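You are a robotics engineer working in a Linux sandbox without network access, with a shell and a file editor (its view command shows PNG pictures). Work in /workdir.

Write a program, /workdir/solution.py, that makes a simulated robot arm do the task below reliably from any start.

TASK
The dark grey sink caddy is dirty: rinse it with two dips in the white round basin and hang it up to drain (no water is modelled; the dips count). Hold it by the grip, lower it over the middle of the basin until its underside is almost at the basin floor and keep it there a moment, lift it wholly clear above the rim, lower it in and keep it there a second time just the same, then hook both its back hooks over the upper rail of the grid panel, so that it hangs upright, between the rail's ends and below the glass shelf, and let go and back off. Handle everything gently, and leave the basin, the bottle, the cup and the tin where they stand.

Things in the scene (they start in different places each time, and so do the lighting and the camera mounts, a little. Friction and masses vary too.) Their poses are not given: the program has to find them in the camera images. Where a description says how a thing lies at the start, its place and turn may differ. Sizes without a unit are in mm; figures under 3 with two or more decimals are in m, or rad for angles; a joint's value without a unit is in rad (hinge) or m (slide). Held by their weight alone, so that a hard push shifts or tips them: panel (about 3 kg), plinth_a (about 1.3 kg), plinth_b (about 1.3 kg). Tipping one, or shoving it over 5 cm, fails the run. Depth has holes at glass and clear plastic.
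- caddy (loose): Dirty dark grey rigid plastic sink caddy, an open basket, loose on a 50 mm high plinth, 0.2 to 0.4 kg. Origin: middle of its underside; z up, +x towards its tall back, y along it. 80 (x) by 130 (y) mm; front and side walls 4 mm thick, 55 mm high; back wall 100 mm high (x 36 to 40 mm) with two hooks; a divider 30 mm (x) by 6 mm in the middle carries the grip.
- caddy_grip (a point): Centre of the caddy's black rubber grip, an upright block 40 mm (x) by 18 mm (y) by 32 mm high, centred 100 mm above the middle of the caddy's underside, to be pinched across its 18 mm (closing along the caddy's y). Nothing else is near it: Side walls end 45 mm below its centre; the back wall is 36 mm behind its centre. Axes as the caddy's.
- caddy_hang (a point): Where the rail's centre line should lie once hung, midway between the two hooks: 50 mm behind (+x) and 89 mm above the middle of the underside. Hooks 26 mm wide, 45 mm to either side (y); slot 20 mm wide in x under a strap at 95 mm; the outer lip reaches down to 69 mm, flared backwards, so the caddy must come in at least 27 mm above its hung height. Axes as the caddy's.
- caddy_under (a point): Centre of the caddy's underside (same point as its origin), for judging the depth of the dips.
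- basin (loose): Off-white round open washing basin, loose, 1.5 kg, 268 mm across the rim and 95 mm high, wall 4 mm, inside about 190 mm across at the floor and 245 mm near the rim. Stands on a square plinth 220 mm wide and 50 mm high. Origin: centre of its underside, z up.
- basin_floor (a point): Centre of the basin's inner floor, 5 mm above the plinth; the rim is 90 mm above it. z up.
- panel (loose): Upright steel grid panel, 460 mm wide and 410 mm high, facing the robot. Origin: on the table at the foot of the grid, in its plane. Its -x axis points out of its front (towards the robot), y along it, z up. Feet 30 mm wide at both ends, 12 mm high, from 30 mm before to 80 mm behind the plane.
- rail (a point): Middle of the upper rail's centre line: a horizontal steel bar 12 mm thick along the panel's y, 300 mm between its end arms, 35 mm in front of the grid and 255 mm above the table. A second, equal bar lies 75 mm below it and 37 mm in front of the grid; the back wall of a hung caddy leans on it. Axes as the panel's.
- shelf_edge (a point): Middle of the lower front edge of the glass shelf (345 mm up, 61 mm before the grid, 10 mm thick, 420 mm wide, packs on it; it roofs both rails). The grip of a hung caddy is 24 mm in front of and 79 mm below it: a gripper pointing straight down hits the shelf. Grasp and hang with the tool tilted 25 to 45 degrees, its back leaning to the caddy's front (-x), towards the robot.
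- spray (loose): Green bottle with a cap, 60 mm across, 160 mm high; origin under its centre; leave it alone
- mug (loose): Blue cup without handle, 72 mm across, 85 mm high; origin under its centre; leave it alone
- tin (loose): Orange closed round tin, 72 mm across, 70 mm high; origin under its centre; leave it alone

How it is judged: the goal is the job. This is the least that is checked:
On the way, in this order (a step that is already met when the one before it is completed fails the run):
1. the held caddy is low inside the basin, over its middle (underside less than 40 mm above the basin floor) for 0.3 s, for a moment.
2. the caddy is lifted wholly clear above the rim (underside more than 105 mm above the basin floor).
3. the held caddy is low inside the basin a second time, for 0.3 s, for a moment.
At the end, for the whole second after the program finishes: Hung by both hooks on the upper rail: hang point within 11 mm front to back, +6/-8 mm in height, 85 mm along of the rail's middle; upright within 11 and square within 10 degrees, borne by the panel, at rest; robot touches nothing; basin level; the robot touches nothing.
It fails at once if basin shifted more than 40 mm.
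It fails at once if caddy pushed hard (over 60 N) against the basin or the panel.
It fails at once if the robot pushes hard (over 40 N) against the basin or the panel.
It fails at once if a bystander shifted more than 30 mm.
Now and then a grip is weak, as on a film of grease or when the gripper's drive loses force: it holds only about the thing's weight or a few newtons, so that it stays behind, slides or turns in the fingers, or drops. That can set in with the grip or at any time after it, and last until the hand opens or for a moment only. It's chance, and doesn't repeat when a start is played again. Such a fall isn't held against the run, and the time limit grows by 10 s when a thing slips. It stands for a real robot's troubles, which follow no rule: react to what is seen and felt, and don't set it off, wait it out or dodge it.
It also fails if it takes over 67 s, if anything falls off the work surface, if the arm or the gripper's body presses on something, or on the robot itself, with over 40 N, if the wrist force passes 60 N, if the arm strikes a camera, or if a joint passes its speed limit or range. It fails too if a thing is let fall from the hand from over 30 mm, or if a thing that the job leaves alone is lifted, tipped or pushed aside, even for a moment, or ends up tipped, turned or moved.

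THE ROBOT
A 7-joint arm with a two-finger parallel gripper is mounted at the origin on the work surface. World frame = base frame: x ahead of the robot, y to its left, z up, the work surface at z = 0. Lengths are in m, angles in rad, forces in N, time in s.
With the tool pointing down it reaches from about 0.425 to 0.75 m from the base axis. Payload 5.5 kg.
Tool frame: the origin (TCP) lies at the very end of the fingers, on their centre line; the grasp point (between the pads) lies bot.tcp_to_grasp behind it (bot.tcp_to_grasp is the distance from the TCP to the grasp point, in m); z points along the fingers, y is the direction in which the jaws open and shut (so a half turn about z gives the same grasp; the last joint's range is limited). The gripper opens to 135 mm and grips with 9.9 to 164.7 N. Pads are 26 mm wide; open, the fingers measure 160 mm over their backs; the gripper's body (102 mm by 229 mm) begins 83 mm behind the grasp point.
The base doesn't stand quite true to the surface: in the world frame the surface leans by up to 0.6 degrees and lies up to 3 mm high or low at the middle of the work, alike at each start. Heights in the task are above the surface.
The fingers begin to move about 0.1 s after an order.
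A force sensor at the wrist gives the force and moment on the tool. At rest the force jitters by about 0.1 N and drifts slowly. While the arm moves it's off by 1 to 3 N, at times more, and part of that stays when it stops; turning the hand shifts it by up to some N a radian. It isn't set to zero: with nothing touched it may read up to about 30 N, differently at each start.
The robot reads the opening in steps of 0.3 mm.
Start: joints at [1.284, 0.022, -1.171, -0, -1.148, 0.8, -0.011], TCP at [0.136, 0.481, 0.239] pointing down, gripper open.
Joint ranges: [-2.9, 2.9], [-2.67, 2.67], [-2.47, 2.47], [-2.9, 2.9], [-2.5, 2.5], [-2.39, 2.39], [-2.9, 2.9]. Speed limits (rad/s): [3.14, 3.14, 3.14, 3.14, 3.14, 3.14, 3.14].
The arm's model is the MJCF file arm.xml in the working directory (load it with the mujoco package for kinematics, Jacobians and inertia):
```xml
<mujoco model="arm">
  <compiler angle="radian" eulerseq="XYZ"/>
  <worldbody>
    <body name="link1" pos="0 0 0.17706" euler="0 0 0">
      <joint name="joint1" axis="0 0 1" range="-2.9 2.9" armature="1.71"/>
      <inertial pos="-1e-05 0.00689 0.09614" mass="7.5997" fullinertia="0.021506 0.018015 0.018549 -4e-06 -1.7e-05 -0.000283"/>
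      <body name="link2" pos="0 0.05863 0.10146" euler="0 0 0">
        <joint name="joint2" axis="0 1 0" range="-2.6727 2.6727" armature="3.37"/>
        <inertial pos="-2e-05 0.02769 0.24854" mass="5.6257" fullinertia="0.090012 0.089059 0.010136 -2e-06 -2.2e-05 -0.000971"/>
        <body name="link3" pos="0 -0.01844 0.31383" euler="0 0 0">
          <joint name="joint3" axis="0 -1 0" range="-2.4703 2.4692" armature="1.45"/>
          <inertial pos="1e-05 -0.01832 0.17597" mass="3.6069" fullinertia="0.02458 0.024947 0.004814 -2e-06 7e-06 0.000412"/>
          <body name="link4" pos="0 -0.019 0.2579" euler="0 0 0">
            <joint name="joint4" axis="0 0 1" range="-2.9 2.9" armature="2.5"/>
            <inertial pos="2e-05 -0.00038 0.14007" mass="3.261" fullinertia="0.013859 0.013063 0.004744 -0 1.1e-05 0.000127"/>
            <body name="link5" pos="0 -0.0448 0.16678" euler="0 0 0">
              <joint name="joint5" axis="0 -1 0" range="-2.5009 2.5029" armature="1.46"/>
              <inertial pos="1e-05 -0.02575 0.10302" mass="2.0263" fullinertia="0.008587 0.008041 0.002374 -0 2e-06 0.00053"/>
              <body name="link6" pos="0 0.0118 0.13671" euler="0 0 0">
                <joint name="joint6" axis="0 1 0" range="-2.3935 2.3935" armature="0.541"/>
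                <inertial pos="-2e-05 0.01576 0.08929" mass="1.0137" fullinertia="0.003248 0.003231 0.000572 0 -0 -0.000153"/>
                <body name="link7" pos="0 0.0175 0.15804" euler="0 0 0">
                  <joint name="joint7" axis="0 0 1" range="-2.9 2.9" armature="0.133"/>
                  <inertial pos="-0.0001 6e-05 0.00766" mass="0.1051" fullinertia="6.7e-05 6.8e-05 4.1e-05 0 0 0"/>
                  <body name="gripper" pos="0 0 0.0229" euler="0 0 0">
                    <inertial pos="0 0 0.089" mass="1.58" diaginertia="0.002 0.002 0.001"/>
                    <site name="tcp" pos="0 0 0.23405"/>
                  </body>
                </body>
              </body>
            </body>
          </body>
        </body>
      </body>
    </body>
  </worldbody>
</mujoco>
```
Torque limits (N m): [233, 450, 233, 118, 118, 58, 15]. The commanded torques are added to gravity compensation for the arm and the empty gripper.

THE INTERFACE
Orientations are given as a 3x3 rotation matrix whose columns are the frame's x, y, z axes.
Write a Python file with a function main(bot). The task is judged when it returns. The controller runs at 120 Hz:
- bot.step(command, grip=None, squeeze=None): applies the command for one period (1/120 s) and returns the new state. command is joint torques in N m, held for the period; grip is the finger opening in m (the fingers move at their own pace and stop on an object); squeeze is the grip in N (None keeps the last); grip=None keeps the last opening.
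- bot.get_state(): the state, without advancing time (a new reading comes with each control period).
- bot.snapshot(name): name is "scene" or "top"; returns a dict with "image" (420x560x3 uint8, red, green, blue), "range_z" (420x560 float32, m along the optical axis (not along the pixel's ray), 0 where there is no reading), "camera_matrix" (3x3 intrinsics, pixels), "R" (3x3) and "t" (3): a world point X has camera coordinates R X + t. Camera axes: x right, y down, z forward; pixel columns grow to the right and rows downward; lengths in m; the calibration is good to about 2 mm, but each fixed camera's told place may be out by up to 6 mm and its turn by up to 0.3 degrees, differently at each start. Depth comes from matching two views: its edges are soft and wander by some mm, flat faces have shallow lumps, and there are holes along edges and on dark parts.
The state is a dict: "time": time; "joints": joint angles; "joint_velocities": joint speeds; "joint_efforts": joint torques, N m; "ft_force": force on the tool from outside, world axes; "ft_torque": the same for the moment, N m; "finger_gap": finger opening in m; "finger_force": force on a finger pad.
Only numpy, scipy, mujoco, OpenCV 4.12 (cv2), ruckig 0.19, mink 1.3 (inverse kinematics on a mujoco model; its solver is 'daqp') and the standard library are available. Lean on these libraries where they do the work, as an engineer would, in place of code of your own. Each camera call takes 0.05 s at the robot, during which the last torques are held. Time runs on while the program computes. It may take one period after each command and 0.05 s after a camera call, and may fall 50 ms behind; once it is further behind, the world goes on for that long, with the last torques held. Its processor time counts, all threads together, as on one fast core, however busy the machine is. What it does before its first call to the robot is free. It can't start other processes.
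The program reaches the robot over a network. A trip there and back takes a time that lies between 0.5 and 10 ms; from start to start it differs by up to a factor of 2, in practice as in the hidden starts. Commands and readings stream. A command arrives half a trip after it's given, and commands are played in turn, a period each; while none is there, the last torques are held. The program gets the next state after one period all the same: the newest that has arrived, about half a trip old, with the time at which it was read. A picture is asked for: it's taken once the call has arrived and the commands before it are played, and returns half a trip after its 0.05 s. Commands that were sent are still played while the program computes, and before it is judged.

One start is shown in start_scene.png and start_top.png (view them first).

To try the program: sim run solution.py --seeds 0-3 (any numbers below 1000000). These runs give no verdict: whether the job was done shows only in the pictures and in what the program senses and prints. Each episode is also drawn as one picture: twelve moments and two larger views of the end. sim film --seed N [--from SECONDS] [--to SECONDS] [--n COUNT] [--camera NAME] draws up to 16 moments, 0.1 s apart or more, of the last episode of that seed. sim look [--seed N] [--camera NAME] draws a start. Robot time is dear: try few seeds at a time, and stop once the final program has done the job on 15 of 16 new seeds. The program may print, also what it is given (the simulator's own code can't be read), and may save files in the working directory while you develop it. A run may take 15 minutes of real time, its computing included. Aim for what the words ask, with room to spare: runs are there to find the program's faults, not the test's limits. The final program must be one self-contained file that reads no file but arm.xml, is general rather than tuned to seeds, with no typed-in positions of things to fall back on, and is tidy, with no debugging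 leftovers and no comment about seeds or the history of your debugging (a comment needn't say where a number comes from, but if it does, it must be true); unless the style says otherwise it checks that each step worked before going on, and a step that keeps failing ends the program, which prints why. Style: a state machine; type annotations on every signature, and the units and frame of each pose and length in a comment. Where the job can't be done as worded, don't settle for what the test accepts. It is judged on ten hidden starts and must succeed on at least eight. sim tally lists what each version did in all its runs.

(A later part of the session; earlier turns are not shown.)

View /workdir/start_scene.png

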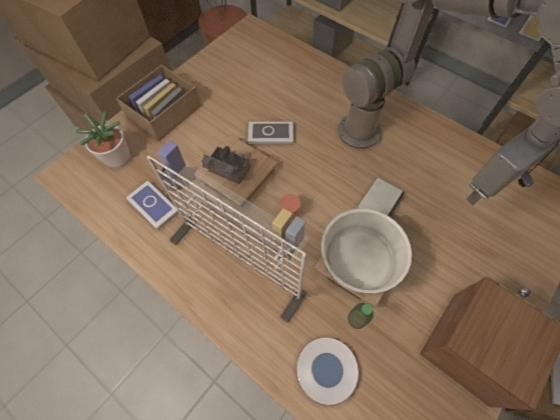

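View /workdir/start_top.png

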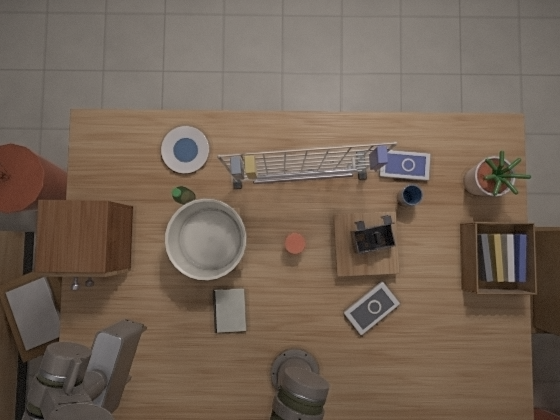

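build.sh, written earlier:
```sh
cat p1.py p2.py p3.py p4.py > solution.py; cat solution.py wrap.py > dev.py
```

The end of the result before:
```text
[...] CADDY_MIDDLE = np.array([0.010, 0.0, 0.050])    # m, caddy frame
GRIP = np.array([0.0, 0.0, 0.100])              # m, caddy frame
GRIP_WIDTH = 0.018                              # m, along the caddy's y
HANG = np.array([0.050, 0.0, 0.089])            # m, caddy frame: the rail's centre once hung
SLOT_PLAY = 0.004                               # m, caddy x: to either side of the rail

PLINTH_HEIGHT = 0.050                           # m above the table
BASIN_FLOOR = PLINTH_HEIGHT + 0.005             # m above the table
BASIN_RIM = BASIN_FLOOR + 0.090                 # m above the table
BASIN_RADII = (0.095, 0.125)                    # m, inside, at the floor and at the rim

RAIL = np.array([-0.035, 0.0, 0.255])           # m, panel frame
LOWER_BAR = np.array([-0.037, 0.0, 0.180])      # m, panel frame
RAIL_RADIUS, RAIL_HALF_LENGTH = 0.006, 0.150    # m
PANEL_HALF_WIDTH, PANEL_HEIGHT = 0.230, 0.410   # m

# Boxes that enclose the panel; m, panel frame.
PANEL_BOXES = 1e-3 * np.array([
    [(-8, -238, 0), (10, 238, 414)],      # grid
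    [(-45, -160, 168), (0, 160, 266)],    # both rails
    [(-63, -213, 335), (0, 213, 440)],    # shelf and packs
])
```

```bash
cd /workdir; sim run solution.py --seeds 2000-2007
```

```text
seed 2000: ran (26.62 s, 0.06 s of it while the program computed)
  peaks (forces smoothed over 0.04 s; joint_speed as a share of its limit): {'wrist_N': 6.26, 'joint_speed': 0.53}
  printed:
     25.3 s  done: the caddy was dipped twice and hangs on the rail
seed 2001: ran (27.45 s, 0.05 s of it while the program computed)
  peaks (forces smoothed over 0.04 s; joint_speed as a share of its limit): {'wrist_N': 9.47, 'joint_speed': 0.52}
  printed:
     26.1 s  done: the caddy was dipped twice and hangs on the rail
seed 2002: ran (26.65 s, 0.05 s of it while the program computed)
  peaks (forces smoothed over 0.04 s; joint_speed as a share of its limit): {'wrist_N': 3.29, 'joint_speed': 0.53}
  printed:
     25.3 s  done: the caddy was dipped twice and hangs on the rail
seed 2003: ran (25.85 s, 0.05 s of it while the program computed)
  peaks (forces smoothed over 0.04 s; joint_speed as a share of its limit): {'wrist_N': 8.31, 'joint_speed': 0.53}
  printed:
     24.5 s  done: the caddy was dipped twice and hangs on the rail
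seed 2004: ran (27.29 s, 0.06 s of it while the program computed)
  peaks (forces smoothed over 0.04 s; joint_speed as a share of its limit): {'wrist_N': 4.04, 'joint_speed': 0.53}
  printed:
     26.0 s  done: the caddy was dipped twice and hangs on the rail
seed 2005: ran (27.59 s, 0.06 s of it while the program computed)
  peaks (forces smoothed over 0.04 s; joint_speed as a share of its limit): {'wrist_N': 4.38, 'joint_speed': 0.53}
  printed:
     26.3 s  done: the caddy was dipped twice and hangs on the rail
seed 2006: ran (30.59 s, 0.05 s of it while the program computed)
  peaks (forces smoothed over 0.04 s; joint_speed as a share of its limit): {'wrist_N': 3.86, 'joint_speed': 0.54}
  printed:
     10.6 s  RINSE failed: the fingers lost their hold
     29.3 s  done: the caddy was dipped twice and hangs on the rail
seed 2007: ran (26.13 s, 0.06 s of it while the program computed)
  peaks (forces smoothed over 0.04 s; joint_speed as a share of its limit): {'wrist_N': 10.95, 'joint_speed': 0.38}
  printed:
     24.8 s  done: the caddy was dipped twice and hangs on the rail
seed 2000 drawn, picture: /workdir/pics/film_73_2000.png
seed 2001 drawn, picture: /workdir/pics/film_73_2001.png
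seed 2002 drawn, picture: /workdir/pics/film_73_2002.png
seed 2003 drawn, picture: /workdir/pics/film_73_2003.png
seed 2004 drawn, picture: /workdir/pics/film_73_2004.png
seed 2005 drawn, picture: /workdir/pics/film_73_2005.png
seed 2006 drawn, picture: /workdir/pics/film_73_2006.png
seed 2007 drawn, picture: /workdir/pics/film_73_2007.png
8 run
```

```bash
cd /workdir; sim run solution.py --seeds 2008-2015 | grep -v drawn; python - <<'E'
import cv2,glob,numpy as np
T=[]
for s in range(2000,2016):
    im=cv2.imread(glob.glob(f'pics/film_*_{s}.png')[0])[675:]
    t=np.hstack([im[110:300,150:480],im[120:310,700:1030]]);cv2.putText(t,str(s),(3,15),0,.5,(255,255,255));T.append(t)
T+=[T[0]*0]*2
cv2.imwrite('pics/ends.png',np.vstack([np.hstack(T[j:j+3]) for j in range(0,18,3)]))
E
```

View /workdir/pics/ends.png

```text
seed 2008: ran (27.38 s, 0.05 s of it while the program computed)
  peaks (forces smoothed over 0.04 s; joint_speed as a share of its limit): {'wrist_N': 7.04, 'joint_speed': 0.53}
  printed:
     26.1 s  done: the caddy was dipped twice and hangs on the rail
seed 2009: ran (27.91 s, 0.06 s of it while the program computed)
  peaks (forces smoothed over 0.04 s; joint_speed as a share of its limit): {'wrist_N': 3.84, 'joint_speed': 0.53}
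  printed:
     26.6 s  done: the caddy was dipped twice and hangs on the rail
seed 2010: ran (27.48 s, 0.05 s of it while the program computed)
  peaks (forces smoothed over 0.04 s; joint_speed as a share of its limit): {'wrist_N': 8.23, 'joint_speed': 0.45}
  printed:
     26.2 s  done: the caddy was dipped twice and hangs on the rail
seed 2011: ran (27.0 s, 0.05 s of it while the program computed)
  peaks (forces smoothed over 0.04 s; joint_speed as a share of its limit): {'wrist_N': 4.97, 'joint_speed': 0.38}
  printed:
     25.7 s  done: the caddy was dipped twice and hangs on the rail
seed 2012: ran (28.02 s, 0.05 s of it while the program computed)
  peaks (forces smoothed over 0.04 s; joint_speed as a share of its limit): {'wrist_N': 4.48, 'joint_speed': 0.49}
  printed:
     26.7 s  done: the caddy was dipped twice and hangs on the rail
seed 2013: ran (26.85 s, 0.05 s of it while the program computed)
  peaks (forces smoothed over 0.04 s; joint_speed as a share of its limit): {'wrist_N': 4.17, 'joint_speed': 0.44}
  printed:
     25.5 s  done: the caddy was dipped twice and hangs on the rail
seed 2014: ran (28.06 s, 0.06 s of it while the program computed)
  peaks (forces smoothed over 0.04 s; joint_speed as a share of its limit): {'wrist_N': 10.14, 'joint_speed': 0.39}
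  printed:
     26.8 s  done: the caddy was dipped twice and hangs on the rail
seed 2015: ran (28.6 s, 0.05 s of it while the program computed)
  peaks (forces smoothed over 0.04 s; joint_speed as a share of its limit): {'wrist_N': 6.62, 'joint_speed': 0.53}
  printed:
     27.3 s  done: the caddy was dipped twice and hangs on the rail
8 run
```

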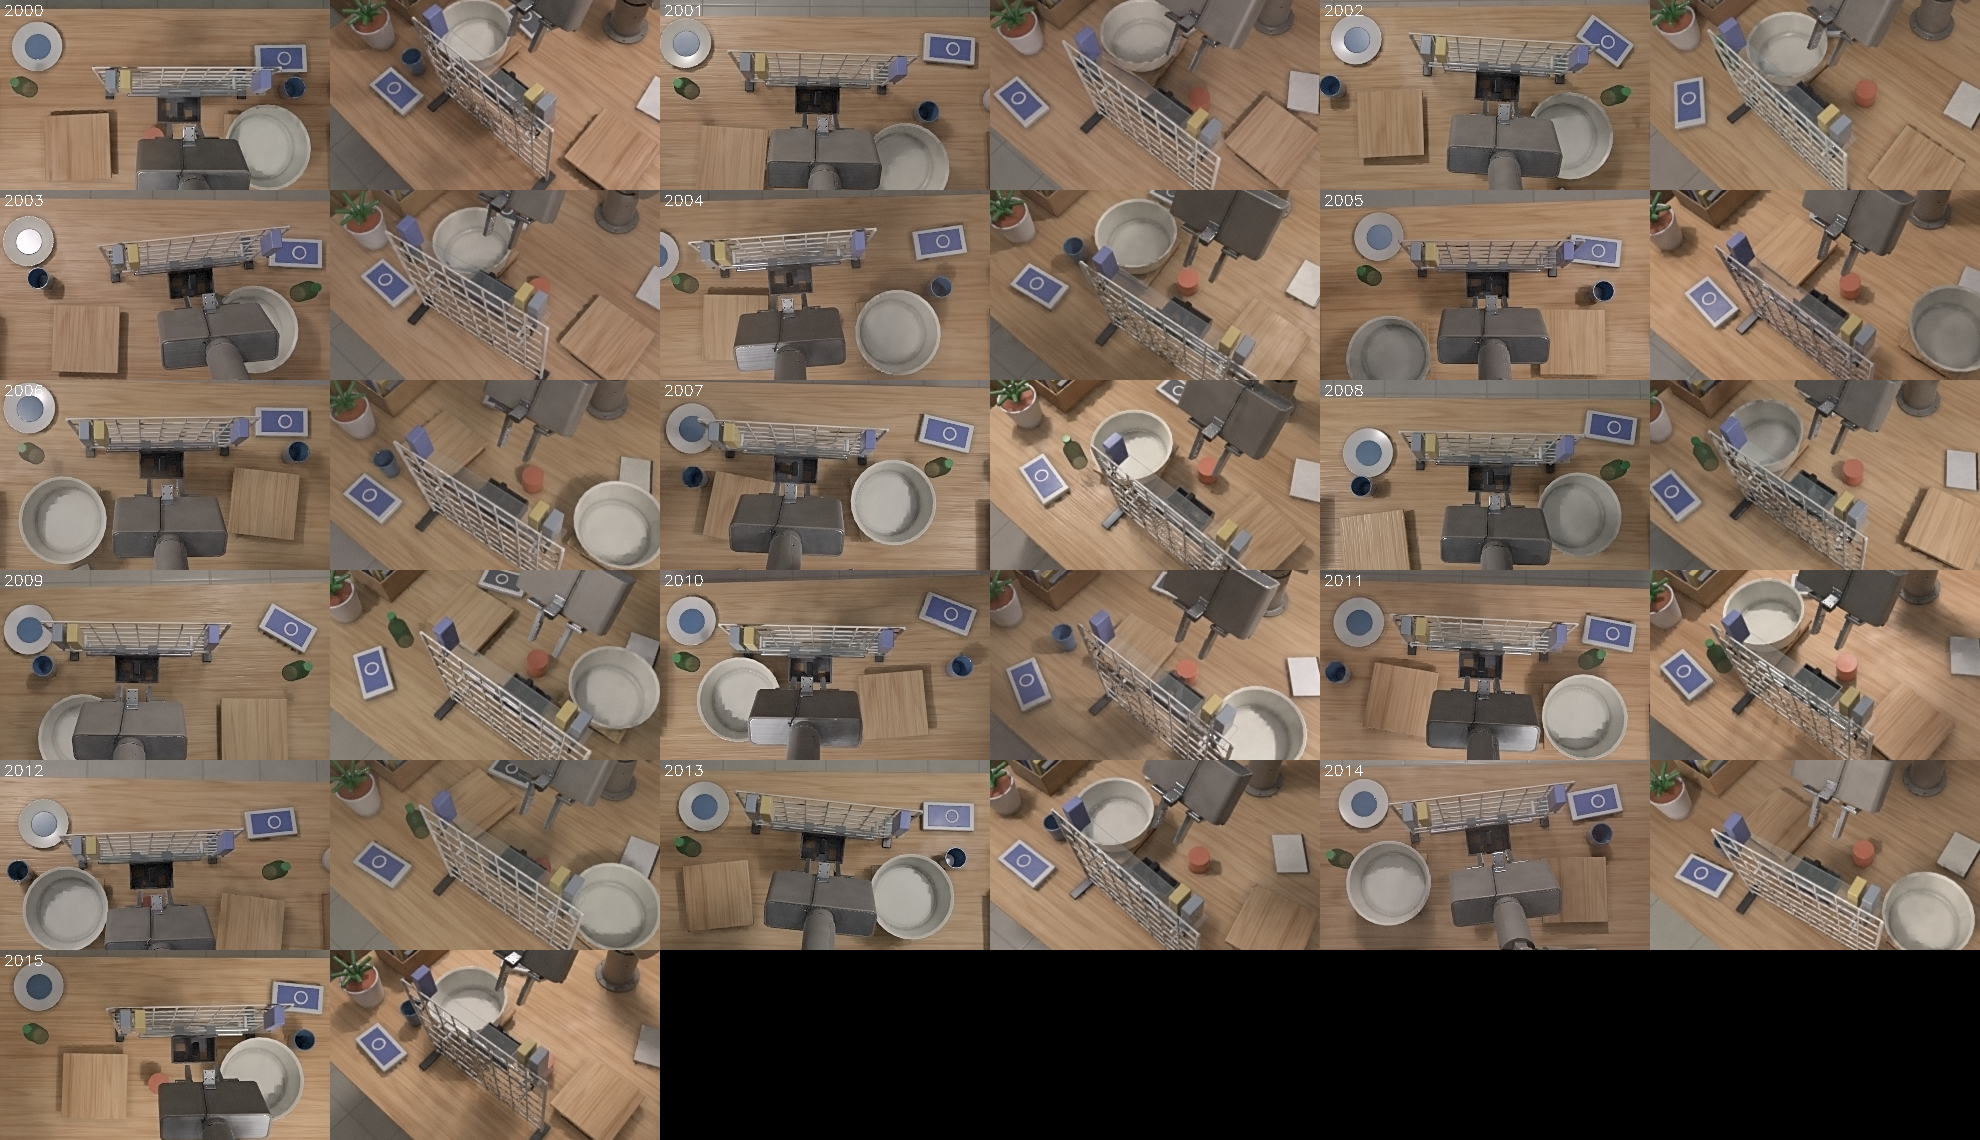

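```bash
cd /workdir; sim film --seed 2006 --from 9.5 --to 19 --n 16; sim tally | tail -12; python - <<'E'
import ast,re
s=open('solution.py').read();t=ast.parse(s)
for n in ast.walk(t):
    if isinstance(n,ast.FunctionDef):
        if n.returns is None or any(a.annotation is None and a.arg!='self' for a in n.args.args): print('unannotated',n.name)
        if len(re.findall(r'\b'+n.name+r'\b',s))<2 and not n.name.startswith(('do_','main')): print('unused',n.name)
for w in set(re.findall(r'\b[A-Z][A-Z_]{2,}\b',s)):
    if len(re.findall(r'\b'+w+r'\b',s))<2: print('once',w)
print(re.findall(r'(?i)seed|debug|pickle|open\(',s),len(s.splitlines()))
E
mkdir -p dev; mv p[1-4].py t[0-9].py v[1-3].py dev*.py wrap.py plot.py fr.py fake.py draw.py ed.py cap.py common.py build.sh dev/; rm -rf data __pycache__; ls
```

```text
picture: /workdir/pics/part_1_2006.png
version 1, cap.py: 8 runs, on seeds 0-7; peak wrist force 0 N, highest fall 0 mm, largest shift of a thing to be left alone 0 mm
version 2, dev.py: 1 runs, on seeds 0; peak wrist force 5 N, highest fall 0 mm, largest shift of a thing to be left alone 0 mm
version 3, dev.py: 4 runs, on seeds 1-4; peak wrist force 11 N, highest fall 1 mm, largest shift of a thing to be left alone 1 mm
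version 4, dev.py: 6 runs, on seeds 5-10; peak wrist force 8 N, highest fall 1 mm, largest shift of a thing to be left alone 0 mm
version 5, dev.py: 8 runs, on seeds 11-18; peak wrist force 11 N, highest fall 0 mm, largest shift of a thing to be left alone 3 mm
version 6, cap.py: 33 runs, on seeds 13,100-131; peak wrist force 0 N, highest fall 0 mm, largest shift of a thing to be left alone 0 mm
version 7, devA.py: 1 runs, on seeds 116; peak wrist force 8 N, highest fall 0 mm, largest shift of a thing to be left alone 0 mm
version 8, devB.py: 2 runs, on seeds 13,125; peak wrist force 8 N, highest fall 0 mm, largest shift of a thing to be left alone 0 mm
version 9, devB.py: 1 runs, on seeds 125; peak wrist force 10 N, highest fall 0 mm, largest shift of a thing to be left alone 0 mm
version 10, dev.py: 1 runs, on seeds 107; peak wrist force 6 N, highest fall 0 mm, largest shift of a thing to be left alone 0 mm
version 11, solution.py as it stands: 16 runs, on seeds 2000-2015; peak wrist force 11 N, highest fall 1 mm, largest shift of a thing to be left alone 4 mm
once ICP
once MORPH_CLOSE
[] 1425
arm.xml
dev
pics
solution.py
start_scene.png
start_top.png
```

View /workdir/pics/part_1_2006.png

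```bash
cd /workdir; for s in 2007 2014 2001 2003; do sim film --seed $s --from 0 --to 26 --n 4 --camera top; done; python - <<'E'
import cv2,glob,numpy as np
R=[]
for s in (2007,2014,2001,2003):
    im=cv2.imread(sorted(glob.glob(f'pics/part_*_{s}.png'))[-1]);print(im.shape)
    h,w=im.shape[:2];n=2 if h>w/2 else 4;th,tw=(h//2,w//2) if n==2 else (h,w//4)
    T=[im[(k//n)*th:(k//n+1)*th,(k%n)*tw:(k%n+1)*tw].astype(np.float32) for k in range(4)]
    R.append(np.hstack([cv2.resize(np.clip(128+3*(T[k]-T[0]),0,255).astype(np.uint8)[int(th*.28):int(th*.72),int(tw*.22):int(tw*.82)],(660,363)) for k in (1,2,3)]))
cv2.imwrite('pics/diff.png',np.vstack(R))
E
```

View /workdir/pics/diff.png

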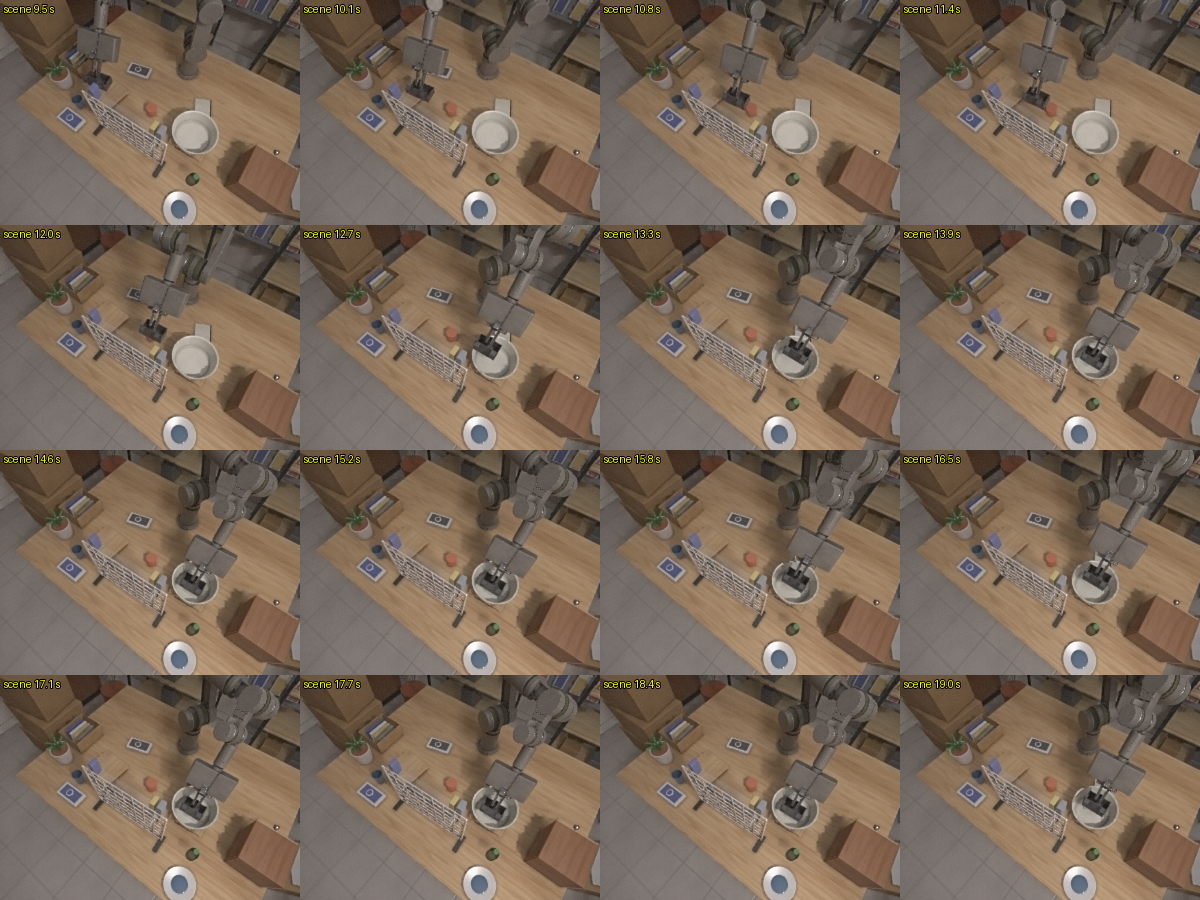

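```text
picture: /workdir/pics/part_2_2007.png
picture: /workdir/pics/part_3_2014.png
picture: /workdir/pics/part_4_2001.png
picture: /workdir/pics/part_5_2003.png
(900, 1200, 3)
(900, 1200, 3)
(900, 1200, 3)
(900, 1200, 3)
```

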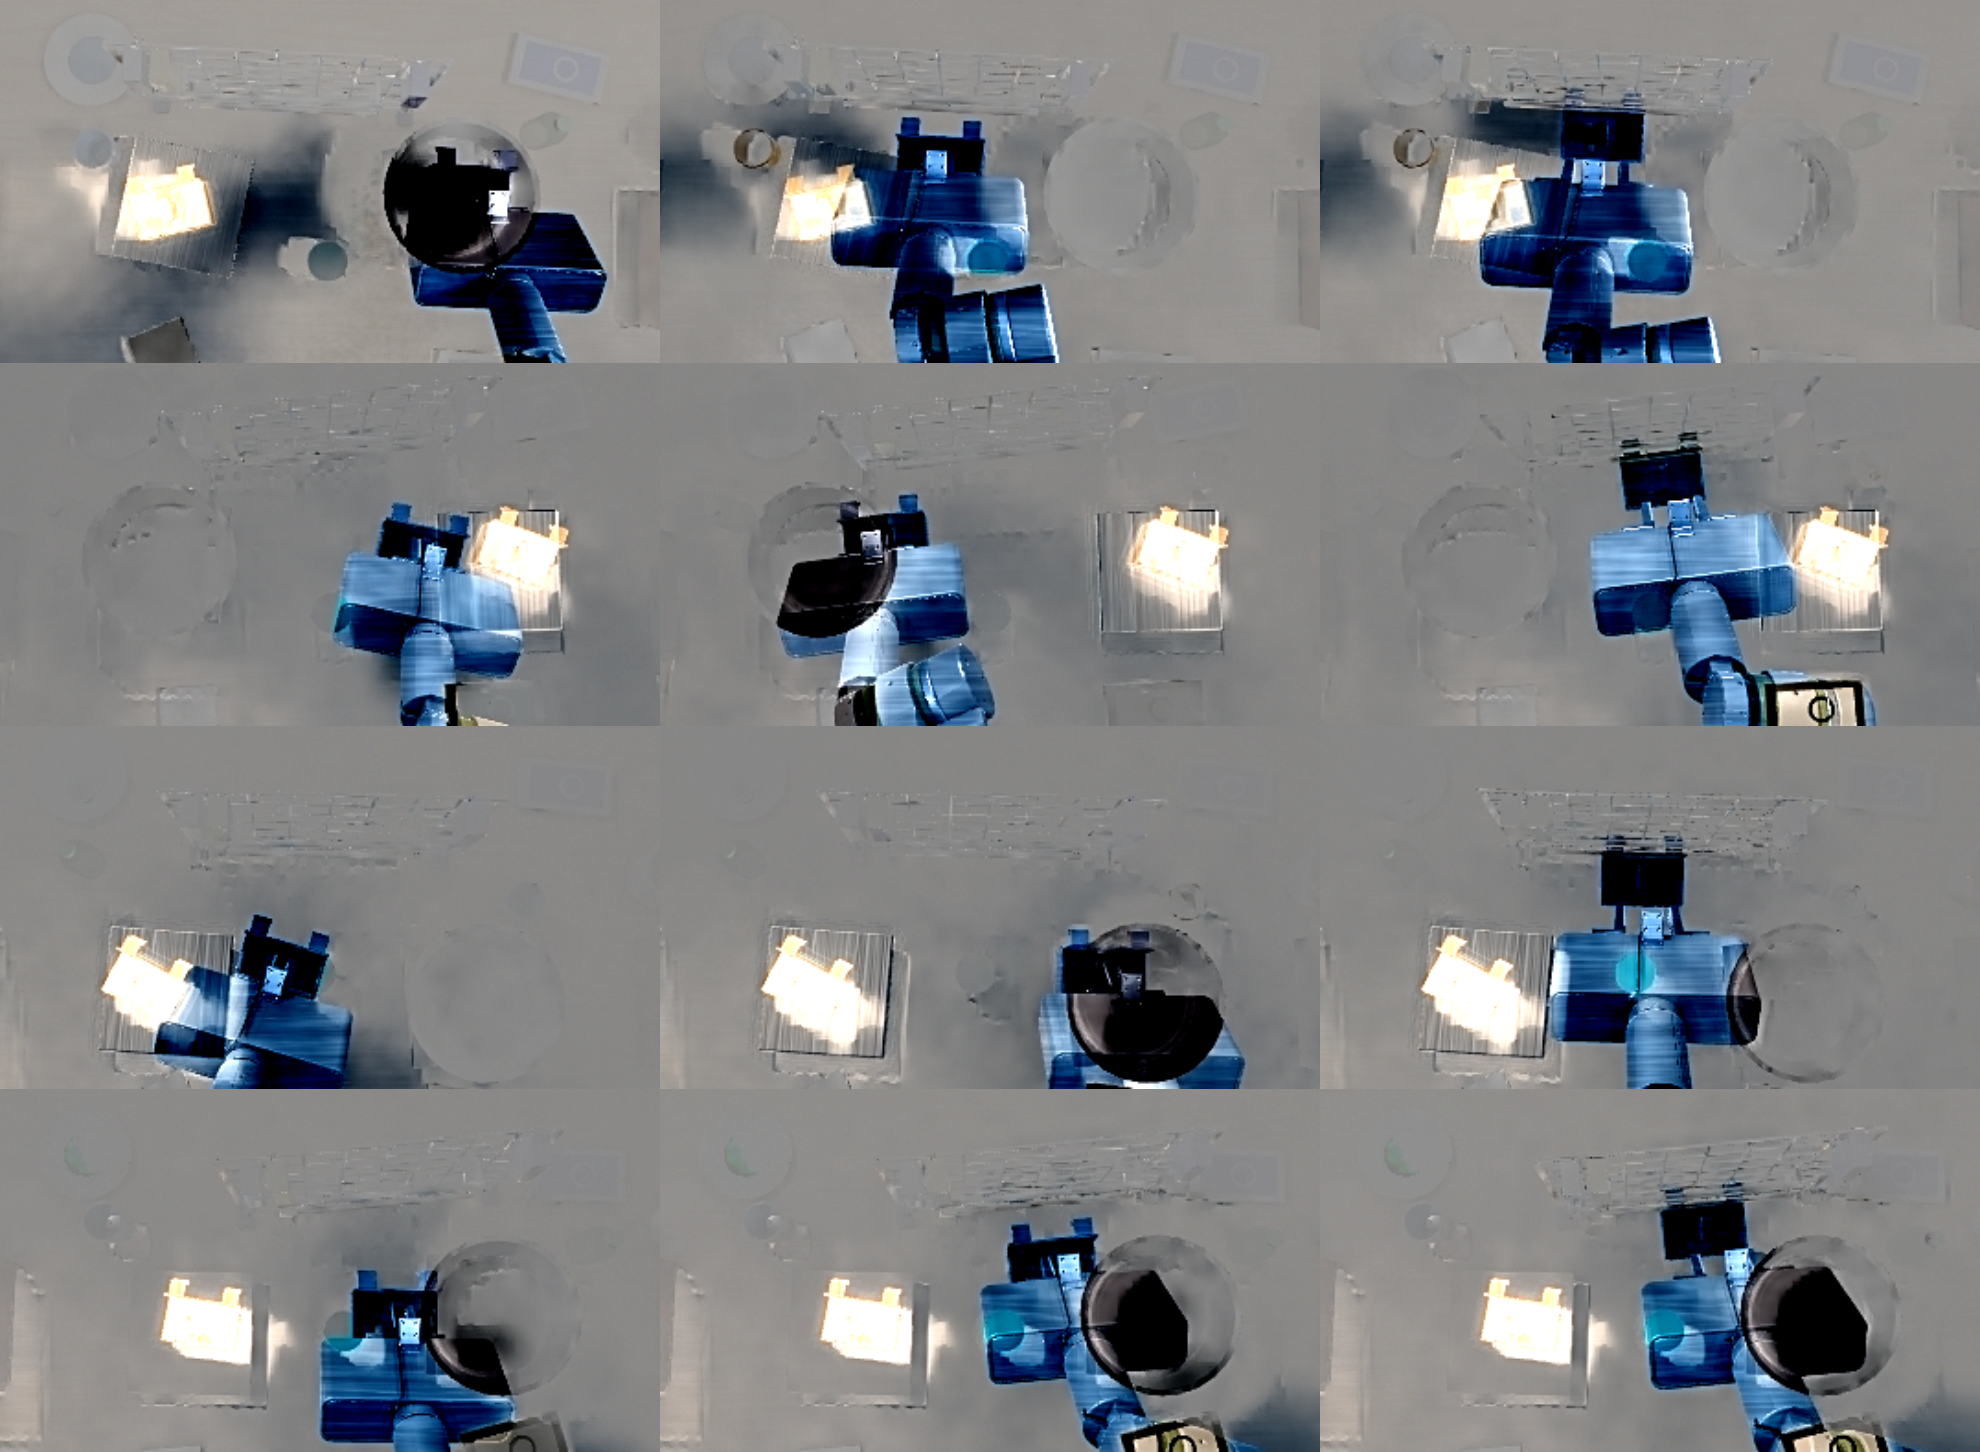

